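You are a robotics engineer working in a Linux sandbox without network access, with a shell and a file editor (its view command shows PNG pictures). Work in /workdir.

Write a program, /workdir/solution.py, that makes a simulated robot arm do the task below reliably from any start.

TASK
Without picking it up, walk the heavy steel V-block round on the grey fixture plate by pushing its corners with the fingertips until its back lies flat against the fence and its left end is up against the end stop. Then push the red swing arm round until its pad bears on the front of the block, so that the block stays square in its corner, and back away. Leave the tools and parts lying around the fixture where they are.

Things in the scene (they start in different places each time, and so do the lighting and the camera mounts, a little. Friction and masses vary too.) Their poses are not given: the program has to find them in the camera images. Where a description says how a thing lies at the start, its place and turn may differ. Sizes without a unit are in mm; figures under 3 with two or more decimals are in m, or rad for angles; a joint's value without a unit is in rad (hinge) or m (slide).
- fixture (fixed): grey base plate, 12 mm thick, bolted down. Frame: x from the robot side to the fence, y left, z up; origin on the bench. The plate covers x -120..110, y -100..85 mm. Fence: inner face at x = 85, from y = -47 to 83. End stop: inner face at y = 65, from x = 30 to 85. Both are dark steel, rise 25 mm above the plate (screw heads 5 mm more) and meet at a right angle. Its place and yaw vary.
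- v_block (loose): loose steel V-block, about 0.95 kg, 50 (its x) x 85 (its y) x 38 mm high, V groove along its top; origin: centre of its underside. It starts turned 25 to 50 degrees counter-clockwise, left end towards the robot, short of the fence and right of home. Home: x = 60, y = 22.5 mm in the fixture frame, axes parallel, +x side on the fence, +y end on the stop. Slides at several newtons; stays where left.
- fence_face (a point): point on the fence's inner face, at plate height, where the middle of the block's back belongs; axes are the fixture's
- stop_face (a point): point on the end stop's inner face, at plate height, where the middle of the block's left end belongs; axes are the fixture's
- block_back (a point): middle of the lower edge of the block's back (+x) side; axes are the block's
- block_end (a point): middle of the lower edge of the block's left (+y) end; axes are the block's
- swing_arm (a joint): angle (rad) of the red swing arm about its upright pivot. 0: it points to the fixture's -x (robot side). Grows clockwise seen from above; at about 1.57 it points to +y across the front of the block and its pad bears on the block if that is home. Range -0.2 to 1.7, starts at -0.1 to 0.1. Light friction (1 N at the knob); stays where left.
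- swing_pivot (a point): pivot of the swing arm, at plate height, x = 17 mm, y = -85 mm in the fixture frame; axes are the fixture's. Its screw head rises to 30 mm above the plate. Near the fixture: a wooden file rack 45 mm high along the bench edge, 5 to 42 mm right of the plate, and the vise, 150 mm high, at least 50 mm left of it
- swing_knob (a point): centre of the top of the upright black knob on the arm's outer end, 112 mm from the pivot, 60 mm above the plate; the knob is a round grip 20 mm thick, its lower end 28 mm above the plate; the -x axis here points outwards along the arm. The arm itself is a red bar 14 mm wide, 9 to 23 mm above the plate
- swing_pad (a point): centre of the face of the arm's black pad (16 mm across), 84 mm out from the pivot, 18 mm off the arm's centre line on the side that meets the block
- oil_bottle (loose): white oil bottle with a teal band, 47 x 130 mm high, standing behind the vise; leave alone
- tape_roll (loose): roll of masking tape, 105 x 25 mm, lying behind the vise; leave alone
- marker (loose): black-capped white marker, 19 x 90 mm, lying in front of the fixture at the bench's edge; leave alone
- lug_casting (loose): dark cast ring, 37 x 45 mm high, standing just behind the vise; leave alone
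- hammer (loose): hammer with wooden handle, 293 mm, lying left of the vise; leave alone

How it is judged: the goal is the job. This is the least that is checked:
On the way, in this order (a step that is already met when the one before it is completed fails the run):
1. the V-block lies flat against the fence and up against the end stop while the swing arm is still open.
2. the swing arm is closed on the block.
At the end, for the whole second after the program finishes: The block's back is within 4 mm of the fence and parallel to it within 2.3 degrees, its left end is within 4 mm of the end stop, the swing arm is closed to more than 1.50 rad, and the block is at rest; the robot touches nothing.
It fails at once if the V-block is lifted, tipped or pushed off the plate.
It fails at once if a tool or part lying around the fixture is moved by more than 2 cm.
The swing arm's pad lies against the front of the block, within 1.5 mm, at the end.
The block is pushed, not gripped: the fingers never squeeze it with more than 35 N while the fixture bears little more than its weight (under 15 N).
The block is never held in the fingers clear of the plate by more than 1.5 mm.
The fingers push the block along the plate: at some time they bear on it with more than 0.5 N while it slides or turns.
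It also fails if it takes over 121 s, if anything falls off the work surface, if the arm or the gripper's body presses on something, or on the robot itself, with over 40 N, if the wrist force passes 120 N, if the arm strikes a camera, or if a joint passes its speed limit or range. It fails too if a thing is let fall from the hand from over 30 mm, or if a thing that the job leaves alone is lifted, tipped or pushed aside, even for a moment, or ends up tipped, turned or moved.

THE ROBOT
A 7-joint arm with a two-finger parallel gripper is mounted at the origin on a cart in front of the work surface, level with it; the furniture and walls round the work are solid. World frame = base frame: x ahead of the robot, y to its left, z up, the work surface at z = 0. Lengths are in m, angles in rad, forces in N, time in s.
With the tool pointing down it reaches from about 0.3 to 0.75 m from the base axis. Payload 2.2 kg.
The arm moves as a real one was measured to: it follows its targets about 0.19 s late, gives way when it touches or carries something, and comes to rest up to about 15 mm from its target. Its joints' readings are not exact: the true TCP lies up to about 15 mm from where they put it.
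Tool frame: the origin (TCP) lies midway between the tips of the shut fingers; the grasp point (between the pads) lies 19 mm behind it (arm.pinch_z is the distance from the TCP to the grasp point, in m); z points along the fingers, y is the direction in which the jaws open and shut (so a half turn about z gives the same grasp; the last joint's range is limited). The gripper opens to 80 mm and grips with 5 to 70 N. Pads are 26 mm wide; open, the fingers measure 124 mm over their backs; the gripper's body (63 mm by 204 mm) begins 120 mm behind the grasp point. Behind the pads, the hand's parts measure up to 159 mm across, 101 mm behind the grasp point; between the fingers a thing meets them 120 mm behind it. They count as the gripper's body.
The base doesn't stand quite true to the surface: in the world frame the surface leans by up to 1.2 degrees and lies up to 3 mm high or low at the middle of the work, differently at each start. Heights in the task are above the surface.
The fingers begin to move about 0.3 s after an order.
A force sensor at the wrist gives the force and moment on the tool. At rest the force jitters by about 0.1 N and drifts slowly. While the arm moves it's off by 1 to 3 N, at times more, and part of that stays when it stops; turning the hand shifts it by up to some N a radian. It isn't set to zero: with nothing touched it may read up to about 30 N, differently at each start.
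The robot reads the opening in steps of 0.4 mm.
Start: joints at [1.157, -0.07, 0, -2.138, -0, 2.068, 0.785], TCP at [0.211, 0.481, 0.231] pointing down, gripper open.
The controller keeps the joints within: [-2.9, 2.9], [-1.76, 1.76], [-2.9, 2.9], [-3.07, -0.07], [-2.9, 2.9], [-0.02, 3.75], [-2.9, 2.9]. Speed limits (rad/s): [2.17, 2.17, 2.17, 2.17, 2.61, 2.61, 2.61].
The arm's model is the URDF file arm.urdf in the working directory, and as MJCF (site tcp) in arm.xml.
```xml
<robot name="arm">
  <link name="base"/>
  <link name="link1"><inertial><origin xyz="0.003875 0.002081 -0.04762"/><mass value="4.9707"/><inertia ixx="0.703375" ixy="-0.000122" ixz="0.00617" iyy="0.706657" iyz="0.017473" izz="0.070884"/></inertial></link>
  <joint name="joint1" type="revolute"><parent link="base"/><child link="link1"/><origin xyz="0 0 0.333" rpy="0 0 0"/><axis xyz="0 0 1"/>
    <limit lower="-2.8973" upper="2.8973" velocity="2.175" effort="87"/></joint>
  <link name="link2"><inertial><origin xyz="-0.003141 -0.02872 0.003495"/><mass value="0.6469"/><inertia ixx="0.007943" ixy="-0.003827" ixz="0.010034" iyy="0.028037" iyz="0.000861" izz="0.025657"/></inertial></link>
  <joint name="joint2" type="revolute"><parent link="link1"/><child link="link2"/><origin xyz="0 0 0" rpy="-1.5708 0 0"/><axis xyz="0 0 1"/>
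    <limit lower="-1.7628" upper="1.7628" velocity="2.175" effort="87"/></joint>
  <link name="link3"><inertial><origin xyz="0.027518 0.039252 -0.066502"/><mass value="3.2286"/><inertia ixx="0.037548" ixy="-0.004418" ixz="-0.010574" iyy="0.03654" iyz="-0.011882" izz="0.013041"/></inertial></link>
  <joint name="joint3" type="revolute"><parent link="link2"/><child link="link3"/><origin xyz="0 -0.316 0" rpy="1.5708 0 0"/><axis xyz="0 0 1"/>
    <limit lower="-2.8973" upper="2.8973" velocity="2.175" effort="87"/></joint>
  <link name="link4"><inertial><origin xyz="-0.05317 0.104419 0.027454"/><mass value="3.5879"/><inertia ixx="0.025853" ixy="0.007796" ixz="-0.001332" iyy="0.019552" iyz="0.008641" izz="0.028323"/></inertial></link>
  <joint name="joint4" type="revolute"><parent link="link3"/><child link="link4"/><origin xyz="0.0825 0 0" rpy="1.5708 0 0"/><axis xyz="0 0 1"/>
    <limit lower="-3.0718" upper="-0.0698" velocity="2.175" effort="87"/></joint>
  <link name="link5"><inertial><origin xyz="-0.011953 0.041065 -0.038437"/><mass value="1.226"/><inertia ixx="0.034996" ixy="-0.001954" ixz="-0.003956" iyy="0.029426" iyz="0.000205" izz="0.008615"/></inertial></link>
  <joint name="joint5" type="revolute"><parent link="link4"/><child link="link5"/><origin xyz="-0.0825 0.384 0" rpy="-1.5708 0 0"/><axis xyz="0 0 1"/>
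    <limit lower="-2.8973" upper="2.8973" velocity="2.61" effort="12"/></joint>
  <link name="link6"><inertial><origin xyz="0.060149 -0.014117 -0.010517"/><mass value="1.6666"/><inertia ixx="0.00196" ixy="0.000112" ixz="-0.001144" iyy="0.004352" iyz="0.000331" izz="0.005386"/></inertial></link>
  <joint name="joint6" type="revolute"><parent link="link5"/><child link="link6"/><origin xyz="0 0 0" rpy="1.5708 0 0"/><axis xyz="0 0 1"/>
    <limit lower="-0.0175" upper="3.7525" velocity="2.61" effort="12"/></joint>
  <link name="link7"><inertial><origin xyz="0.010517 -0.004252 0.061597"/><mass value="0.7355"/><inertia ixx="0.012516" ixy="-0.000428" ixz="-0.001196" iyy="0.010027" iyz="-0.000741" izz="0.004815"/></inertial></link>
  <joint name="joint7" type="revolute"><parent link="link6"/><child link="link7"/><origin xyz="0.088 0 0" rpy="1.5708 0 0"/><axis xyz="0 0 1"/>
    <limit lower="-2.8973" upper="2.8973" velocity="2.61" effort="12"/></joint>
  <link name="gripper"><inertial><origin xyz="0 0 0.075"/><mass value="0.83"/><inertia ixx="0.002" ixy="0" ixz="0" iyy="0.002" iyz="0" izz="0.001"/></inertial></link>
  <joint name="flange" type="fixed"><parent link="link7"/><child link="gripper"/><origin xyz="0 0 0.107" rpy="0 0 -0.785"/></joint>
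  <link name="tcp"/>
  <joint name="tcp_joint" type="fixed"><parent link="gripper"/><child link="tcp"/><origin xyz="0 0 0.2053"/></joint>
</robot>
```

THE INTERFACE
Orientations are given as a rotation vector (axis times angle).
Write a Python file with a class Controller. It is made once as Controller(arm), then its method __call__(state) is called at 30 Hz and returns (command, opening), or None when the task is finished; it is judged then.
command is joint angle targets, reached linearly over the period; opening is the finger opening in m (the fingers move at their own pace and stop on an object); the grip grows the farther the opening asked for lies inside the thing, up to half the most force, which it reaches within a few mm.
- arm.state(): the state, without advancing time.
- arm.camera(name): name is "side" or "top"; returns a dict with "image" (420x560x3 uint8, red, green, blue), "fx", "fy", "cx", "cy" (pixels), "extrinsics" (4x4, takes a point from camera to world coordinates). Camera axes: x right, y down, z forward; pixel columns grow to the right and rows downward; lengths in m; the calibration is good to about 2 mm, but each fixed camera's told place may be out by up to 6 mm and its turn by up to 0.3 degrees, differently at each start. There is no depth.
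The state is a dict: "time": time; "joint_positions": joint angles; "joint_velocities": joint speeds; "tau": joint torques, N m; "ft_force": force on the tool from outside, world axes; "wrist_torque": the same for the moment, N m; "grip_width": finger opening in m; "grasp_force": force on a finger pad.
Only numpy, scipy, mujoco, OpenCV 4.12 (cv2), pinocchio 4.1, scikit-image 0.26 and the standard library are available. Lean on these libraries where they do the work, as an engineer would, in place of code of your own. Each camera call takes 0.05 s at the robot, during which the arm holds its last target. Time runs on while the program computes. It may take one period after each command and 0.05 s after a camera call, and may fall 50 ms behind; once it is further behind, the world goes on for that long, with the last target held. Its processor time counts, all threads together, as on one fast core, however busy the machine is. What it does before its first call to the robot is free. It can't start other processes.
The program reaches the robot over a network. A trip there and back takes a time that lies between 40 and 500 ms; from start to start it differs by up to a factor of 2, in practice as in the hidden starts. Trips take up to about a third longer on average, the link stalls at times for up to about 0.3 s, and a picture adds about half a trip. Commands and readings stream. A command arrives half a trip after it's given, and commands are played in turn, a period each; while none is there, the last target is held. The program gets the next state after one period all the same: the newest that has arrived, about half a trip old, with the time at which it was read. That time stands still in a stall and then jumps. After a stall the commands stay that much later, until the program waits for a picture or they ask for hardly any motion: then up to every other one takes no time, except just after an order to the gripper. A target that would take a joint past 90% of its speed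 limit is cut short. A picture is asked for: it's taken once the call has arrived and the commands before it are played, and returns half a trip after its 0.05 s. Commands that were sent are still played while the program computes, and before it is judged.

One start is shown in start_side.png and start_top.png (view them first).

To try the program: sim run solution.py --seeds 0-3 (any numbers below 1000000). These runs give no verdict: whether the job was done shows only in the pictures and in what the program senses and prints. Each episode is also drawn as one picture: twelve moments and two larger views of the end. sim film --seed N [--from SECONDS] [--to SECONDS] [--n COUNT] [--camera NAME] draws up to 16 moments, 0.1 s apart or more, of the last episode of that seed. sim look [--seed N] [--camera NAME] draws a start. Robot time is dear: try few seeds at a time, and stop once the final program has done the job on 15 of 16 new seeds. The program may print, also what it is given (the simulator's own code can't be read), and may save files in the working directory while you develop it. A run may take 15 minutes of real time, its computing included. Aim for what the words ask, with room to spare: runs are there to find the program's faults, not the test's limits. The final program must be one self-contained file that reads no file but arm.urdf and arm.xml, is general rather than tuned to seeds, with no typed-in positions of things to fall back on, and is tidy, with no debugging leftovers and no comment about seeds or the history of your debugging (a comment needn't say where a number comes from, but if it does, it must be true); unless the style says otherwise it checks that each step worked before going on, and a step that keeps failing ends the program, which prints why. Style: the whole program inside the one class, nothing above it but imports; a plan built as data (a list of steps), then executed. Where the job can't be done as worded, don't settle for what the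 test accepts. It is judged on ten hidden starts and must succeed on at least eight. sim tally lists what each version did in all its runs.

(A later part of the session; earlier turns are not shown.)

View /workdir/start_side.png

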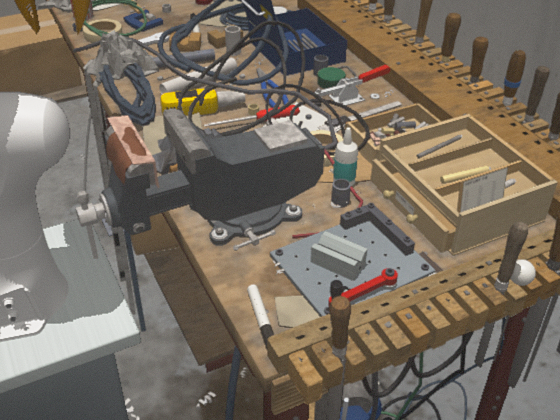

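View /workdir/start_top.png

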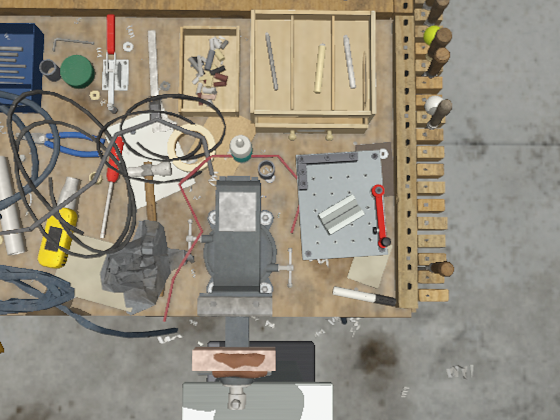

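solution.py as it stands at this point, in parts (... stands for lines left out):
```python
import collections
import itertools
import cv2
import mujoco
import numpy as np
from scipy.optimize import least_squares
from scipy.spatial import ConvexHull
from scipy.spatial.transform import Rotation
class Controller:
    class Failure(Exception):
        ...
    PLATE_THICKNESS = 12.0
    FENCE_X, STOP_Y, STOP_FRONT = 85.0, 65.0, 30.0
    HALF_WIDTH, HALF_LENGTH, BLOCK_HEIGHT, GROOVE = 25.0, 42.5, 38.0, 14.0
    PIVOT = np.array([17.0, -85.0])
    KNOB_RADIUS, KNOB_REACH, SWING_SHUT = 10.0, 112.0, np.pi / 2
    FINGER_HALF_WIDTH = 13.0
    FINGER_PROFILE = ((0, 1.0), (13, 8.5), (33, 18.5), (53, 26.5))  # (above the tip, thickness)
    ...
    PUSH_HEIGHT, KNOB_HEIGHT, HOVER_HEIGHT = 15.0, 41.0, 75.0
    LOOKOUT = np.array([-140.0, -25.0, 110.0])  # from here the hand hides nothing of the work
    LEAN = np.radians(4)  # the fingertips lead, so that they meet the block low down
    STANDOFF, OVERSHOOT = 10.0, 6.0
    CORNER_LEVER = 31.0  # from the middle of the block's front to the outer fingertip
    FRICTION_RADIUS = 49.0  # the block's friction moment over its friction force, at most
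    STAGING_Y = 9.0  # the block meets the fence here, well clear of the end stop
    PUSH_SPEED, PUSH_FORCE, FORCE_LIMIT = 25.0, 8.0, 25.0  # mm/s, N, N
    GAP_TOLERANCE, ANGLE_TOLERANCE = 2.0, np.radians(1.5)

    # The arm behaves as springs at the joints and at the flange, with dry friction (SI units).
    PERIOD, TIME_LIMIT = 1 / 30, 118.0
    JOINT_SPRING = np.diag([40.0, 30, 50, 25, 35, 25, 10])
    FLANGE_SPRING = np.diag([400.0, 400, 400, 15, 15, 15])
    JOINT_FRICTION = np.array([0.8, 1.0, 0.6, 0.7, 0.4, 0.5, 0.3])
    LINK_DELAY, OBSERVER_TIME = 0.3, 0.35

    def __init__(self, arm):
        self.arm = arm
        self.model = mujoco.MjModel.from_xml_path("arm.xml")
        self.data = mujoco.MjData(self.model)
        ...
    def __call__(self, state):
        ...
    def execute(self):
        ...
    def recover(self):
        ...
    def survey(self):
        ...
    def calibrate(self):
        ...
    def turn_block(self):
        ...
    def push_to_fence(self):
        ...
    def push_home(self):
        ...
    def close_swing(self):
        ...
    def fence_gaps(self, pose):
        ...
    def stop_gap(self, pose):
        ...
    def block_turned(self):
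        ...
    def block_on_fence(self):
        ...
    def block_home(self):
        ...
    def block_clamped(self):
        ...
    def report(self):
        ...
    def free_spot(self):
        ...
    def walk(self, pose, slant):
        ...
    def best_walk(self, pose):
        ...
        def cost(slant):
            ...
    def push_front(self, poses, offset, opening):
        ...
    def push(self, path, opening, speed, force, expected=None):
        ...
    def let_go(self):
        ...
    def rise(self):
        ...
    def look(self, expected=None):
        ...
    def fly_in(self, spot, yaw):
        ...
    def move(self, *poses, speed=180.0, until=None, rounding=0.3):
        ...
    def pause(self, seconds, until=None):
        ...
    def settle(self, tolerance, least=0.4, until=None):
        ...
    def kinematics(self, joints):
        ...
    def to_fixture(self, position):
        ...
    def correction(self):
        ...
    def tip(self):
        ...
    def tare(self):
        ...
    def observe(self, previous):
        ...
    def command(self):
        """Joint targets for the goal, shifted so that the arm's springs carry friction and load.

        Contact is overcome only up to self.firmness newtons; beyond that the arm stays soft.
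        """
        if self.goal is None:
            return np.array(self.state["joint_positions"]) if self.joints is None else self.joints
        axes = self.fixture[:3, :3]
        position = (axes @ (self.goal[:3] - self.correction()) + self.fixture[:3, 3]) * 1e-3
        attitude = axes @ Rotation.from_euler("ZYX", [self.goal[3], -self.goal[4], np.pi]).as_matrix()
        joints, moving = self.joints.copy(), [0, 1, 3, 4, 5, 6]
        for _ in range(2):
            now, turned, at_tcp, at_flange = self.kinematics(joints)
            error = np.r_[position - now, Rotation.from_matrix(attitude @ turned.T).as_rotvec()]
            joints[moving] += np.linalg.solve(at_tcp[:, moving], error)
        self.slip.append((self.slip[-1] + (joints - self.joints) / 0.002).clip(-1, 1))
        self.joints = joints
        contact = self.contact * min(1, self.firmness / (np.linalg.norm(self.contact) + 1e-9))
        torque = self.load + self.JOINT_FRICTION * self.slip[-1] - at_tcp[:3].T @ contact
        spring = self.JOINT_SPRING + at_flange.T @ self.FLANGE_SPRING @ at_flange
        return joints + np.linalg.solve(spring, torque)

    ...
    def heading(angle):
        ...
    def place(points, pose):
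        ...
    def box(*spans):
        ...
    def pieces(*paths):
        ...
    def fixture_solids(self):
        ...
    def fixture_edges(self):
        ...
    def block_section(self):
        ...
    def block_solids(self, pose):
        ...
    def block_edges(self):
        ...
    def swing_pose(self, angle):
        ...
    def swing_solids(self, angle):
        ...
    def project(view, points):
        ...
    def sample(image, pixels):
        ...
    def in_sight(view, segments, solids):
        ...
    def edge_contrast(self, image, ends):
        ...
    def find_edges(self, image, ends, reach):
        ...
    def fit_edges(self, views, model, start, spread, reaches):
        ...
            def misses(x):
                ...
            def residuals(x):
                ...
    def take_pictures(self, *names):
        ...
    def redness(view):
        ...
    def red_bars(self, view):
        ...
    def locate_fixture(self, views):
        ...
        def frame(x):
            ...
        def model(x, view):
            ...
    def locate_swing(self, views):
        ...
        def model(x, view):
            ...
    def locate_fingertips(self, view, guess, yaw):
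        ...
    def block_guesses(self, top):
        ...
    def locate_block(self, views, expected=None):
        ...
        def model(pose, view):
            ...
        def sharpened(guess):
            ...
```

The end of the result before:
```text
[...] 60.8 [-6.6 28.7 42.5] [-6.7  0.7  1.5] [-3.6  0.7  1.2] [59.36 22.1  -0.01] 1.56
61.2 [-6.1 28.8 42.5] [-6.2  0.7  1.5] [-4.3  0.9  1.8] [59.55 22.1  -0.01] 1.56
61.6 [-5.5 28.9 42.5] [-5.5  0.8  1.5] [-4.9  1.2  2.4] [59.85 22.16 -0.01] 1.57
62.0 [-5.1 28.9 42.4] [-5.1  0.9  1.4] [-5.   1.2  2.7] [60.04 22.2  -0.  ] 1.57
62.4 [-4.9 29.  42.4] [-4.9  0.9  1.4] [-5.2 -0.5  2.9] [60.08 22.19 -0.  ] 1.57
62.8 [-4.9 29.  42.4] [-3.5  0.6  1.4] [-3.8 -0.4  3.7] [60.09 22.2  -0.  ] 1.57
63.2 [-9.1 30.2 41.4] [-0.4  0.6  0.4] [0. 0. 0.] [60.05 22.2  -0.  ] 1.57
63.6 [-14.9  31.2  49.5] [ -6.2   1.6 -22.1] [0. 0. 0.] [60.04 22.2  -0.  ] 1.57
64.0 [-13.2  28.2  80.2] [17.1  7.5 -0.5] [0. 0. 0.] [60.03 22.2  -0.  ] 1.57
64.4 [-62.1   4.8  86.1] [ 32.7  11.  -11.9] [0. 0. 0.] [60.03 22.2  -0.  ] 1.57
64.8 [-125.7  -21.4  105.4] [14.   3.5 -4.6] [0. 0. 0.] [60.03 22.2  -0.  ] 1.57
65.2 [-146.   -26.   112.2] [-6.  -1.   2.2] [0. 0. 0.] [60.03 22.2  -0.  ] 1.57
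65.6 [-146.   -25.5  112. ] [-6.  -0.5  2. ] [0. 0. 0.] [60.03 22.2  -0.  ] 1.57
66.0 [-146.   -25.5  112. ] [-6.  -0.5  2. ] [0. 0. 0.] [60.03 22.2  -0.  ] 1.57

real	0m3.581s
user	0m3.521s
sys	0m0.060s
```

```bash
cd /workdir; python - <<'E'
s=open('solution.py').read()
s=s.replace('''    JOINT_FRICTION =''','''    JOINT_DAMPER = np.diag([4.0, 6, 5, 5, 3, 2, 1])
    FLANGE_DAMPER = np.diag([37.0, 37, 37, 2, 2, 2])
    JOINT_FRICTION =''')
i=s.index("        self.slip.append(");j=s.index("        spring = self.JOINT_SPRING")
s=s[:i]+'''        step, self.joints = joints - self.joints, joints
        self.slip.append((self.slip[-1] + step / 0.002).clip(-1, 1))
        level = self.contact[:2] * min(1, self.firmness / (np.linalg.norm(self.contact[:2]) + 1e-9))
        contact = np.r_[level, np.clip(self.contact[2], -1, 1)]
        damper = self.JOINT_DAMPER + at_flange.T @ self.FLANGE_DAMPER @ at_flange
        torque = (self.load + self.JOINT_FRICTION * self.slip[-1] - at_tcp[:3].T @ contact
                  + 0.7 * damper @ step / self.PERIOD)
'''+s[j:]
open('solution.py','w').write(s)
E
export OMP_NUM_THREADS=1; python dev/mock.py 1 | sed -n '1,18p;40,100p'; python dev/mock.py 0 32
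```

```text
1 OK t=66 gaps [-0.02 -0.  ] -0.0 sw 1.571 peak 15.8 tilt 0.2 v 1.5 looks 4 ['', 'blk', 'knob'] mu 0.48 1.07 b [ -6.28 -11.89   0.62]
  1.4 s  find the fixture: done; block 70.9 mm from the fence, 42.5 mm from the stop, turned 35.2 deg; swing arm at 0.069 rad
hand error [ 5.9 -0.6  3.2] [-90. -15.] [-1.5  0.3  5.5]
 11.5 s  calibrate the hand: done; block 70.9 mm from the fence, 42.5 mm from the stop, turned 35.2 deg; swing arm at 0.069 rad
plan [ -6.34 -12.22   0.62] [38.08  3.74  0.  ]
push end [-5.7  3.5  3.8] [4.7 2.1 5.8]
23.1 block 18.3 mm from the fence, 12.4 mm from the stop, turned -0.9 deg; swing arm at 0.066 rad
 24.6 s  turn the block: done; block 18.3 mm from the fence, 12.4 mm from the stop, turned -0.9 deg; swing arm at 0.066 rad
plan [41.73 10.07 -0.02] [66.   10.03  0.  ]
push end [-11.   -0.5   4. ] [-5.1 -0.4  3.9]
35.4 block 1.0 mm from the fence, 12.9 mm from the stop, turned 0.5 deg; swing arm at 0.070 rad
 36.9 s  push the block to the fence: done; block 1.0 mm from the fence, 12.9 mm from the stop, turned 0.5 deg; swing arm at 0.070 rad
push end [-1.4 -9.9  1.6] [ 0.1 -5.8  2.5]
48.5 block 0.5 mm from the fence, -0.4 mm from the stop, turned -0.3 deg; swing arm at 0.070 rad
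 50.0 s  push the block to the end stop: done; block 0.5 mm from the fence, -0.4 mm from the stop, turned -0.3 deg; swing arm at 0.070 rad
push end [-6.7 -0.3  1.8] [-4.4  0.9  0.2]
64.8 block -0.5 mm from the fence, 0.0 mm from the stop, turned -0.2 deg; swing arm at 1.579 rad
 66.3 s  close the swing arm: done; block -0.5 mm from the fence, 0.0 mm from the stop, turned -0.2 deg; swing arm at 1.579 rad
9.6 [-84.6 -15.4   0.8] [ 5.4 -0.4  5.7] [0. 0. 0.] [ -6.28 -11.89   0.62] 0.07
10.0 [-84.5 -15.4  -0. ] [ 5.5 -0.4  7.6] [-2.1  0.6  8. ] [ -6.28 -11.89   0.62] 0.07
10.4 [-84.5 -15.4   0. ] [ 5.5 -0.4  7.6] [-1.3  0.4  5.8] [ -6.28 -11.89   0.62] 0.07
10.8 [-84.5 -15.4   0. ] [ 5.5 -0.4  7.6] [-1.3  0.4  5. ] [ -6.28 -11.89   0.62] 0.07
11.2 [-87.2 -14.2  12.5] [ -3.1   1.4 -25.1] [0. 0. 0.] [ -6.28 -11.89   0.62] 0.07
11.6 [-86.1 -14.9  83.2] [-2.   0.6  8.2] [0. 0. 0.] [ -6.28 -11.89   0.62] 0.07
12.0 [-76.7 -14.5  77.2] [-14.2   7.4   2.2] [0. 0. 0.] [ -6.28 -11.89   0.62] 0.07
12.4 [-54.1 -24.8  70.7] [ 3.  -1.3 -4.3] [0. 0. 0.] [ -6.28 -11.89   0.62] 0.07
12.8 [-54.3 -25.6  70.8] [ 2.8 -2.  -4.2] [0. 0. 0.] [ -6.28 -11.89   0.62] 0.07
13.2 [-54.5 -25.9  72.9] [ 2.5 -2.3 -2.1] [0. 0. 0.] [ -6.28 -11.89   0.62] 0.07
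13.6 [-56.2 -24.8  75.3] [ 0.9 -1.2  0.5] [0. 0. 0.] [ -6.28 -11.89   0.62] 0.07
14.0 [-61.1 -21.7  70.9] [-4.   1.9 12.4] [0. 0. 0.] [ -6.28 -11.89   0.62] 0.07
14.4 [-64.3 -21.5  48.4] [-7.2  2.1 11.9] [0. 0. 0.] [ -6.28 -11.89   0.62] 0.07
14.8 [-61.9 -21.3  22.6] [-4.9  2.3  5.8] [0. 0. 0.] [ -6.28 -11.89   0.62] 0.07
15.2 [-59.  -22.4  14. ] [-1.9  1.1 -1. ] [0. 0. 0.] [ -6.28 -11.89   0.62] 0.07
15.6 [-56.9 -23.4  15.3] [-1.4 -1.   0.3] [0. 0. 0.] [ -6.28 -11.89   0.62] 0.07
16.0 [-46.9 -20.1  16.5] [ 1.2 -3.8  1.5] [-2.4 -2.9  1.2] [ -6.23 -11.83   0.62] 0.07
16.4 [-47.1 -19.1  16.5] [ -4.8 -10.9   1.5] [-5.7 -2.7  5.1] [ -5.52 -11.51   0.61] 0.07
16.8 [-35.4  -5.8  18.3] [ 0.4 -5.2  3.3] [-5.6 -4.1  6.1] [ 5.87 -4.99  0.42] 0.07
17.2 [-29.    2.3  19.1] [-0.3 -4.1  4.1] [-5.3 -4.2  5.4] [12.04 -0.63  0.33] 0.07
17.6 [-22.2  11.8  19.9] [-1.3 -0.8  4.9] [-2.7 -3.6  1.9] [18.48  4.68  0.22] 0.07
18.0 [-17.6  17.9  20.1] [-5.1 -0.2  5.1] [-5.7 -1.9  5.1] [22.41  7.38  0.15] 0.07
18.4 [-9.3 24.3 20.9] [-5.7  1.7  5.9] [-5.  -2.4  2.6] [29.35  9.96  0.05] 0.07
18.8 [-0.7 28.3 21.5] [-0.8  4.6  6.5] [-5.3 -0.7  2.7] [36.83 11.5  -0.03] 0.07
19.2 [-0.2 28.4 21.4] [-0.3  4.7  6.4] [-6.1  0.2  3.8] [37.28 11.53 -0.03] 0.07
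19.6 [ 0.4 28.2 21.4] [0.3 4.4 6.4] [-6.3  1.6  4.2] [37.95 11.35 -0.03] 0.07
20.0 [ 3.2 27.1 21.2] [3.1 3.4 6.2] [-6.2  1.5  4.1] [40.7  10.48 -0.03] 0.07
20.4 [ 4.1 26.8 21.1] [4.  3.  6.1] [-6.   1.9  4. ] [41.67 10.18 -0.02] 0.07
20.8 [ 4.4 26.5 21.1] [4.3 2.7 6.1] [-5.7  2.6  3.9] [41.99 10.03 -0.02] 0.07
21.2 [ 0.3 27.3 16.6] [2.1 1.9 1.6] [0. 0. 0.] [42.11  9.96 -0.02] 0.07
21.6 [-6.2 29.1 14. ] [ -3.9   3.4 -19.7] [0. 0. 0.] [42.11  9.96 -0.02] 0.07
22.0 [-3.1 27.4 73.9] [-0.8  1.6 -1.1] [0. 0. 0.] [42.11  9.96 -0.02] 0.07
22.4 [-18.5  21.7  77.9] [22.1 10.  -6.9] [0. 0. 0.] [42.11  9.96 -0.02] 0.07
22.8 [-85.8  -4.2  94.9] [20.6  8.3 -6.5] [0. 0. 0.] [42.11  9.96 -0.02] 0.07
23.2 [-142.5  -24.1  111.1] [-2.5  0.9  1.1] [0. 0. 0.] [42.11  9.96 -0.02] 0.07
23.6 [-145.8  -25.3  112.7] [-5.8 -0.3  2.7] [0. 0. 0.] [42.11  9.96 -0.02] 0.07
24.0 [-145.8  -25.3  112.7] [-5.8 -0.3  2.7] [0. 0. 0.] [42.11  9.96 -0.02] 0.07
24.4 [-145.8  -25.3  112.7] [-5.8 -0.3  2.7] [0. 0. 0.] [42.11  9.96 -0.02] 0.07
24.8 [-145.8  -25.3  112.7] [-9.5 -1.3  3.7] [0. 0. 0.] [42.11  9.96 -0.02] 0.07
25.2 [-101.1  -10.3  100.7] [-22.9  -1.8   6.9] [0. 0. 0.] [42.11  9.96 -0.02] 0.07
25.6 [-33.7   7.8  79.9] [-18.7  -0.7   2.6] [0. 0. 0.] [42.11  9.96 -0.02] 0.07
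26.0 [-4.2 15.5 71.2] [ 2.1  4.6 -3.8] [0. 0. 0.] [42.11  9.96 -0.02] 0.07
26.4 [-4.8 13.6 71.2] [ 1.4  2.8 -3.8] [0. 0. 0.] [42.11  9.96 -0.02] 0.07
26.8 [-3.8 13.2 73.6] [ 2.5  2.4 -1.4] [0. 0. 0.] [42.11  9.96 -0.02] 0.07
27.2 [-3.1 13.  75.2] [3.2 2.2 0.2] [0. 0. 0.] [42.11  9.96 -0.02] 0.07
27.6 [-7.9 13.9 71. ] [-1.6  3.  10.6] [0. 0. 0.] [42.11  9.96 -0.02] 0.07
28.0 [-13.9  13.1  50.9] [-7.7  2.3 12.6] [0. 0. 0.] [42.11  9.96 -0.02] 0.07
28.4 [-12.6  12.   24.6] [-6.4  1.2  6.9] [0. 0. 0.] [42.11  9.96 -0.02] 0.07
28.8 [-8.6 10.5 13.9] [-2.4 -0.3 -1.1] [0. 0. 0.] [42.11  9.96 -0.02] 0.07
29.2 [-6.4  9.7 15.3] [-1.5 -1.1  0.3] [0. 0. 0.] [42.11  9.96 -0.02] 0.07
29.6 [ 3.5 10.  17.3] [-1.  -0.3  2.3] [0. 0. 0.] [42.11  9.96 -0.02] 0.07
30.0 [ 4.2 10.1 17.2] [-10.2   0.1   2.2] [-5.2 -0.2  3.5] [42.12  9.96 -0.02] 0.07
30.4 [12.8  9.7 18. ] [-11.6  -0.3   3. ] [-10.8  -0.7  11.5] [50.75 10.05 -0.  ] 0.07
30.8 [22.3  9.9 19.2] [-5.7 -0.1  4.2] [-9.4 -0.   4.8] [60.2  10.37  0.  ] 0.07
31.2 [22.3 10.  19.2] [-5.7 -0.1  4.2] [-11.4  -0.3   4.8] [60.2  10.37  0.  ] 0.07
31.6 [22.3 10.  19.3] [-5.7 -0.1  4.3] [-11.5  -0.2   4.7] [60.2  10.37  0.  ] 0.07
32.0 [22.3 10.  19.3] [-5.7 -0.1  4.3] [-12.   -0.2   4.5] [60.2  10.37  0.  ] 0.07
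32.4 [22.4 10.1 19.3] [-5.6  0.   4.3] [-10.2  -0.6   2.9] [60.17 10.38  0.  ] 0.07
32.8 [22.4 10.1 19.2] [-5.6  0.1  4.2] [-11.1  -0.6   3.9] [60.17 10.38  0.  ] 0.07
33.2 [21.8 10.6 17.4] [-0.9  0.8  2.4] [0. 0. 0.] [60.07 10.39 -0.  ] 0.07
33.6 [ 9.5 10.6 12.8] [-6.3  1.  -2.2] [0. 0. 0.] [60.06 10.39 -0.  ] 0.07
0 FAIL t=49 gaps [12.19 60.53] 6.2 sw 0.021 peak 25.0 tilt 0.2 v 0.9 looks 3 ['', 'blk'] mu 0.52 0.66 b [-29.59   1.15   0.83]
  1.4 s  find the fixture: done; block 97.9 mm from the fence, 36.2 mm from the stop, turned 47.6 deg; swing arm at 0.019 rad
hand error [ 1.7 -3.   2.5] [-95. -30.] [-1.7  0.1  5.7]
 11.2 s  calibrate the hand: done; block 97.9 mm from the fence, 36.2 mm from the stop, turned 47.6 deg; swing arm at 0.019 rad
plan [-29.72   0.14   0.83] [50.17 10.06  0.17]
push end [-18.8  -7.7   8.5] [-25.4 -11.7   3.7]
24.7 block 35.8 mm from the fence, 5.9 mm from the stop, turned 34.9 deg; swing arm at 0.026 rad
plan [28.7  24.21  0.61] [38.51 26.12  0.53]
push end [-9.9 -8.2  4.2] [-7.6 -7.4 -0.2]
36.3 block 35.7 mm from the fence, 6.1 mm from the stop, turned 34.3 deg; swing arm at 0.021 rad
plan [28.64 23.83  0.6 ] [38.47 25.64  0.52]
push end [-10.4  -8.3   4.8] [-7.8 -7.4 -0.1]
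47.9 block 36.4 mm from the fence, 5.9 mm from the stop, turned 33.9 deg; swing arm at 0.017 rad
gave up: could not turn the block in 3 tries and 49 s: block 36.4 mm from the fence, 5.9 mm from the stop, turned 33.9 deg; swing arm at 0.017 rad

1 OK t=66 gaps [-0.02 -0.  ] -0.0 sw 1.571 peak 15.8 tilt 0.2 v 1.5 looks 4 ['', 'blk', 'knob'] mu 0.48 1.07 b [ -6.28 -11.89   0.62]
2 OK t=71 gaps [-0.01 -0.02] -0.0 sw 1.571 peak 11.5 tilt 0.1 v 1.5 looks 4 ['', 'blk', 'knob'] mu 0.39 0.68 b [-27.7   -4.4    0.75]
3 OK t=71 gaps [-0.02 -0.01] -0.0 sw 1.571 peak 12.5 tilt 0.1 v 1.5 looks 4 ['', 'blk', 'knob'] mu 0.33 0.64 b [-15.45 -17.55   0.63]
4 OK t=73 gaps [ 0.06 -0.07] 0.2 sw 1.571 peak 19.3 tilt 0.2 v 1.4 looks 4 ['', 'blk', 'knob'] mu 0.63 0.81 b [-27.98  -4.21   0.6 ]
5 OK t=68 gaps [-0.01 -0.07] 0.2 sw 1.571 peak 19.8 tilt 0.2 v 1.5 looks 4 ['', 'blk', 'knob'] mu 0.58 0.98 b [-22.85 -18.6    0.6 ]
6 FAIL t=49 gaps [16.09 56.19] 9.5 sw 0.035 peak 25.5 tilt 0.2 v 1.0 looks 3 ['', 'blk'] mu 0.49 0.71 b [-20.64   5.67   0.71]
  1.5 s  find the fixture: done; block 87.1 mm from the fence, 27.7 mm from the stop, turned 40.9 deg; swing arm at 0.036 rad
hand error [ 3.2 -4.8 -1.5] [-90. -20.] [-1.2  0.5  5.8]
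 11.4 s  calibrate the hand: done; block 87.1 mm from the fence, 27.7 mm from the stop, turned 40.9 deg; swing arm at 0.036 rad
plan [-21.04   5.17   0.71] [51.81  7.98  0.12]
push end [-22.9  -0.   10.8] [-33.4  -5.5   5.8]
22.2 block 36.0 mm from the fence, 9.7 mm from the stop, turned 28.2 deg; swing arm at 0.027 rad
plan [26.98 17.83  0.49] [42.95 18.65  0.36]
push end [-14.6  -3.6   4.5] [-17.2  -6.2   1.2]
34.5 block 36.4 mm from the fence, 9.0 mm from the stop, turned 28.2 deg; swing arm at 0.028 rad
plan [26.56 18.53  0.49] [44.53 19.31  0.35]
push end [-15.8  -3.5   4.9] [-19.7  -6.7   1.1]
47.0 block 36.8 mm from the fence, 8.6 mm from the stop, turned 27.8 deg; swing arm at 0.045 rad
gave up: could not turn the block in 3 tries and 49 s: block 36.8 mm from the fence, 8.6 mm from the stop, turned 27.8 deg; swing arm at 0.045 rad

7 OK t=72 gaps [-0.01 -0.04] -0.0 sw 1.571 peak 17.8 tilt 0.2 v 1.6 looks 4 ['', 'blk', 'knob'] mu 0.52 1.04 b [-24.37 -12.2    0.82]
8 OK t=67 gaps [-0.02 -0.03] 0.3 sw 1.571 peak 14.5 tilt 0.2 v 1.6 looks 4 ['', 'blk', 'knob'] mu 0.41 1.09 b [-10.29   2.62   0.61]
9 FAIL t=53 gaps [16.86 56.26] 9.1 sw 0.072 peak 20.3 tilt 0.2 v 1.0 looks 3 ['', 'blk'] mu 0.60 0.67 b [-10.56  -1.38   0.84]
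  1.7 s  find the fixture: done; block 79.0 mm from the fence, 37.7 mm from the stop, turned 47.9 deg; swing arm at 0.077 rad
hand error [-1.3 -3.6 -4.8] [-90. -20.] [-2.8  0.9  8.8]
 11.5 s  calibrate the hand: done; block 79.0 mm from the fence, 37.7 mm from the stop, turned 47.9 deg; swing arm at 0.077 rad
plan [-10.79  -1.26   0.84] [43.23 11.58  0.38]
push end [-14.8  -4.2   5.5] [-14.5  -4.5   1.6]
24.1 block 36.6 mm from the fence, 9.3 mm from the stop, turned 27.5 deg; swing arm at 0.072 rad
plan [26.19 18.    0.48] [44.17 18.55  0.33]
push end [-16.2  -5.9   6.8] [-19.6  -8.4   2.2]
37.6 block 36.6 mm from the fence, 8.9 mm from the stop, turned 27.8 deg; swing arm at 0.067 rad
plan [26.27 18.52  0.49] [44.24 19.18  0.34]
push end [-16.3  -5.8   6.6] [-19.6  -8.4   2. ]
51.1 block 37.0 mm from the fence, 8.8 mm from the stop, turned 27.7 deg; swing arm at 0.081 rad
gave up: could not turn the block in 3 tries and 53 s: block 37.0 mm from the fence, 8.8 mm from the stop, turned 27.7 deg; swing arm at 0.081 rad

10 OK t=73 gaps [-0.01 -0.03] -0.0 sw 1.571 peak 15.0 tilt 0.2 v 1.5 looks 4 ['', 'blk', 'knob'] mu 0.63 0.62 b [-26.27  -6.67   0.5 ]
11 OK t=70 gaps [-0.02 -0.02] -0.0 sw 1.572 peak 11.9 tilt 0.1 v 1.6 looks 4 ['', 'blk', 'knob'] mu 0.34 0.80 b [-29.28 -16.15   0.84]
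12 OK t=66 gaps [-0.02 -0.01] -0.0 sw 1.571 peak 12.6 tilt 0.1 v 1.6 looks 4 ['', 'blk', 'knob'] mu 0.39 1.07 b [-25.52 -10.9    0.54]
13 OK t=72 gaps [-0.03 -0.02] 1.7 sw 1.572 peak 19.6 tilt 0.3 v 1.5 looks 4 ['', 'blk', 'knob'] mu 0.60 1.01 b [-23.46 -17.99   0.85]
14 OK t=69 gaps [-0.01 -0.02] -0.0 sw 1.571 peak 15.6 tilt 0.2 v 1.5 looks 4 ['', 'blk', 'knob'] mu 0.59 0.72 b [-8.5  -3.33  0.68]
15 OK t=68 gaps [-0.02 -0.01] -0.0 sw 1.571 peak 18.8 tilt 0.2 v 1.5 looks 4 ['', 'blk', 'knob'] mu 0.54 0.99 b [-28.88  -5.14   0.5 ]
16 OK t=68 gaps [-0.02 -0.02] -0.0 sw 1.572 peak 30.2 tilt 0.2 v 1.6 looks 4 ['', 'blk', 'knob'] mu 0.50 0.76 b [-21.3   -3.84   0.45]
17 OK t=70 gaps [-0.01 -0.03] -0.0 sw 1.572 peak 12.0 tilt 0.2 v 1.6 looks 4 ['', 'blk', 'knob'] mu 0.60 0.60 b [-20.8  -14.41   0.6 ]
18 OK t=46 gaps [-0.03  0.35] 1.7 sw 1.570 peak 33.8 tilt 0.3 v 1.7 looks 2 ['', 'blk', 'knob'] mu 0.44 0.93 b [-27.93   5.21   0.68]
19 OK t=68 gaps [-0.02 -0.03] 0.1 sw 1.572 peak 15.6 tilt 0.2 v 1.5 looks 4 ['', 'blk', 'knob'] mu 0.45 1.06 b [-28.5  -11.93   0.75]
20 OK t=68 gaps [-0.03 -0.02] 0.0 sw 1.572 peak 12.7 tilt 0.2 v 1.6 looks 4 ['', 'blk', 'knob'] mu 0.40 0.78 b [-16.93  -9.36   0.47]
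21 FAIL t=54 gaps [21.66 58.54] 3.4 sw -0.015 peak 24.3 tilt 0.2 v 0.9 looks 3 ['', 'blk'] mu 0.57 0.86 b [-27.77  -3.6    0.86]
  1.8 s  find the fixture: done; block 96.0 mm from the fence, 41.2 mm from the stop, turned 49.8 deg; swing arm at -0.013 rad
hand error [-3.1  2.5  0.3] [-95. -30.] [-2.7  0.4  8.3]
 11.9 s  calibrate the hand: done; block 96.0 mm from the fence, 41.2 mm from the stop, turned 49.8 deg; swing arm at -0.013 rad
plan [-27.09  -3.57   0.87] [46.42 10.35  0.26]
push end [-18.7  -1.1   8.7] [-24.3  -3.9   5.2]
25.0 block 40.3 mm from the fence, 2.5 mm from the stop, turned 25.6 deg; swing arm at -0.014 rad
plan [22.16 24.15  0.45] [48.1  23.25  0.24]
push end [-20.5  -3.8   7.5] [-31.3  -8.9   0.8]
38.3 block 39.7 mm from the fence, 3.7 mm from the stop, turned 25.7 deg; swing arm at -0.017 rad
plan [22.76 22.97  0.45] [46.72 22.39  0.26]
push end [-19.6  -3.8   6.9] [-28.8  -8.4   0.7]
51.5 block 40.4 mm from the fence, 3.6 mm from the stop, turned 25.9 deg; swing arm at -0.011 rad
gave up: could not turn the block in 3 tries and 53 s: block 40.4 mm from the fence, 3.6 mm from the stop, turned 25.9 deg; swing arm at -0.011 rad

22 FAIL t=48 gaps [11.04 56.5 ] 10.9 sw 0.070 peak 28.0 tilt 0.2 v 1.0 looks 3 ['', 'blk'] mu 0.43 0.62 b [-13.67  -8.06   0.87]
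  1.4 s  find the fixture: done; block 83.4 mm from the fence, 45.3 mm from the stop, turned 50.0 deg; swing arm at 0.073 rad
hand error [-3.3  2.8 -1.1] [-95. -25.] [-1.5  1.   6.4]
 11.0 s  calibrate the hand: done; block 83.4 mm from the fence, 45.3 mm from the stop, turned 50.0 deg; swing arm at 0.073 rad
plan [-14.45  -7.67   0.87] [44.66  8.47  0.34]
push end [-13.9  -6.7   4.7] [-13.8  -7.6   0.5]
23.1 block 33.9 mm from the fence, 11.1 mm from the stop, turned 32.6 deg; swing arm at 0.070 rad
plan [30.06 18.15  0.57] [39.94 19.68  0.49]
push end [-9.8 -7.8  2.5] [-8.7 -7.1 -0. ]
34.7 block 34.1 mm from the fence, 10.7 mm from the stop, turned 32.3 deg; swing arm at 0.069 rad
plan [29.79 18.36  0.56] [39.68 19.82  0.48]
push end [-10.   -7.8   2.5] [-8.7 -7.1 -0.1]
46.3 block 33.1 mm from the fence, 11.0 mm from the stop, turned 31.9 deg; swing arm at 0.074 rad
gave up: could not turn the block in 3 tries and 48 s: block 33.1 mm from the fence, 11.0 mm from the stop, turned 31.9 deg; swing arm at 0.074 rad

23 FAIL t=48 gaps [16.38 57.63] 7.4 sw -0.060 peak 25.5 tilt 0.2 v 0.9 looks 3 ['', 'blk'] mu 0.54 0.88 b [-27.16  -3.01   0.81]
  1.4 s  find the fixture: done; block 95.6 mm from the fence, 38.3 mm from the stop, turned 46.2 deg; swing arm at -0.058 rad
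hand error [ 1.7  3.  -0.8] [-95. -35.] [-1.4  0.   5.7]
 11.2 s  calibrate the hand: done; block 95.6 mm from the fence, 38.3 mm from the stop, turned 46.2 deg; swing arm at -0.058 rad
plan [-27.92  -2.76   0.81] [50.24  5.67  0.16]
push end [-22.   -1.4  12. ] [-28.8  -4.2   7. ]
22.3 block 37.1 mm from the fence, 8.2 mm from the stop, turned 29.3 deg; swing arm at -0.061 rad
plan [26.05 19.72  0.51] [42.   20.85  0.38]
push end [-13.8  -5.6   4.6] [-15.7  -7.5   0.7]
34.3 block 37.3 mm from the fence, 7.8 mm from the stop, turned 29.3 deg; swing arm at -0.058 rad
plan [25.88 20.14  0.51] [43.83 21.26  0.37]
push end [-15.1  -5.8   4.9] [-18.3  -8.3   0.6]
46.4 block 36.9 mm from the fence, 8.1 mm from the stop, turned 29.4 deg; swing arm at -0.055 rad
gave up: could not turn the block in 3 tries and 48 s: block 36.9 mm from the fence, 8.1 mm from the stop, turned 29.4 deg; swing arm at -0.055 rad

24 OK t=68 gaps [-0.02 -0.01] -0.0 sw 1.571 peak 13.8 tilt 0.1 v 1.5 looks 4 ['', 'blk', 'knob'] mu 0.42 0.74 b [-17.34  -5.33   0.68]
25 OK t=67 gaps [-0.02 -0.  ] 0.0 sw 1.571 peak 16.6 tilt 0.1 v 1.5 looks 4 ['', 'blk', 'knob'] mu 0.36 0.50 b [-20.8  -19.95   0.52]
26 FAIL t=46 gaps [ 0.11 55.3 ] 15.8 sw 0.027 peak 26.8 tilt 0.5 v 1.0 looks 3 ['', 'blk'] mu 0.47 0.64 b [-12.18   1.14   0.68]
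  1.4 s  find the fixture: done; block 77.4 mm from the fence, 30.5 mm from the stop, turned 38.7 deg; swing arm at 0.017 rad
hand error [-1.8  2.6 -1.5] [-85. -20.] [-1.8  0.7  6.3]
 11.1 s  calibrate the hand: done; block 77.4 mm from the fence, 30.5 mm from the stop, turned 38.7 deg; swing arm at 0.017 rad
plan [-11.88   1.36   0.67] [52.98  5.95  0.08]
push end [-21.8  -7.8  11.3] [-26.7 -19.1   2.1]
22.0 block 27.7 mm from the fence, 15.0 mm from the stop, turned 40.1 deg; swing arm at 0.023 rad
plan [38.15 17.52  0.7 ] [39.64 19.83  0.64]
push end [-3.7 -9.8 -0.2] [-1.4 -6.  -1.1]
33.3 block 27.8 mm from the fence, 14.9 mm from the stop, turned 40.1 deg; swing arm at 0.032 rad
plan [38.05 17.61  0.7 ] [39.66 19.91  0.64]
push end [-4.1 -9.8  0.3] [-1.4 -6.1 -1.1]
44.6 block 28.1 mm from the fence, 16.2 mm from the stop, turned 40.7 deg; swing arm at 0.027 rad
gave up: could not turn the block in 3 tries and 46 s: block 28.1 mm from the fence, 16.2 mm from the stop, turned 40.7 deg; swing arm at 0.027 rad

27 FAIL t=45 gaps [25.61 57.38] 3.4 sw -0.098 peak 27.3 tilt 0.2 v 1.0 looks 1 ['', 'blk'] mu 0.54 0.69 b [-21.91   4.21   0.78]
  1.4 s  find the fixture: done; block 89.7 mm from the fence, 29.7 mm from the stop, turned 44.1 deg; swing arm at -0.103 rad
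hand error [-3.7 -4.4 -6.7] [-90. -30.] [-1.2  0.3  4.6]
 10.1 s  calibrate the hand: done; block 89.7 mm from the fence, 29.7 mm from the stop, turned 44.1 deg; swing arm at -0.103 rad
plan [-22.62   4.72   0.77] [49.96 11.61  0.17]
push end [-22.6  -2.   10.7] [-31.9  -3.7   4.1]
21.0 block 41.5 mm from the fence, 3.8 mm from the stop, turned 21.7 deg; swing arm at -0.097 rad
plan [20.31 21.76  0.38] [52.05 18.61  0.1 ]
turn the block: the push met too much resistance
31.9 block 41.1 mm from the fence, 3.9 mm from the stop, turned 21.9 deg; swing arm at -0.098 rad
plan [20.69 21.68  0.38] [50.42 18.26  0.14]
turn the block: the push met too much resistance
43.0 block 41.0 mm from the fence, 3.1 mm from the stop, turned 22.0 deg; swing arm at -0.089 rad
gave up: could not turn the block in 3 tries and 45 s: the push met too much resistance

28 OK t=74 gaps [-0.03  0.02] -0.0 sw 1.571 peak 21.9 tilt 0.2 v 1.5 looks 4 ['', 'blk', 'knob'] mu 0.60 1.03 b [-29.2  -18.69   0.58]
29 OK t=71 gaps [-0.02 -0.01] -0.0 sw 1.571 peak 15.1 tilt 0.1 v 1.5 looks 4 ['', 'blk', 'knob'] mu 0.32 0.80 b [-23.37 -16.64   0.45]
30 FAIL t=48 gaps [ 9.67 57.47] 10.4 sw -0.035 peak 19.7 tilt 0.2 v 1.0 looks 3 ['', 'blk'] mu 0.38 0.76 b [-15.18   0.35   0.81]
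  1.4 s  find the fixture: done; block 83.5 mm from the fence, 36.0 mm from the stop, turned 46.8 deg; swing arm at -0.046 rad
hand error [ 1.6 -1.4  6.6] [-90. -25.] [-1.7  0.2  6.1]
 11.5 s  calibrate the hand: done; block 83.5 mm from the fence, 36.0 mm from the stop, turned 46.8 deg; swing arm at -0.046 rad
plan [-15.64  -0.06   0.82] [44.59 11.62  0.32]
push end [-14.7  -6.5   6.3] [-13.5  -9.8   3.9]
23.5 block 33.8 mm from the fence, 10.6 mm from the stop, turned 34.2 deg; swing arm at -0.038 rad
plan [30.5  19.31  0.6 ] [38.36 20.82  0.53]
push end [-10.7  -5.2   3.8] [-5.5 -5.3  0.9]
34.9 block 32.9 mm from the fence, 10.2 mm from the stop, turned 33.9 deg; swing arm at -0.038 rad
plan [31.38 19.49  0.59] [39.24 20.95  0.53]
push end [-11.5  -5.2   4.6] [-6.5 -5.6  0.9]
46.4 block 33.7 mm from the fence, 9.9 mm from the stop, turned 34.3 deg; swing arm at -0.034 rad
gave up: could not turn the block in 3 tries and 48 s: block 33.7 mm from the fence, 9.9 mm from the stop, turned 34.3 deg; swing arm at -0.034 rad

31 OK t=70 gaps [ 0.05 -0.07] 0.4 sw 1.571 peak 16.5 tilt 0.2 v 1.5 looks 4 ['', 'blk', 'knob'] mu 0.62 0.54 b [-18.19  -2.39   0.45]
```

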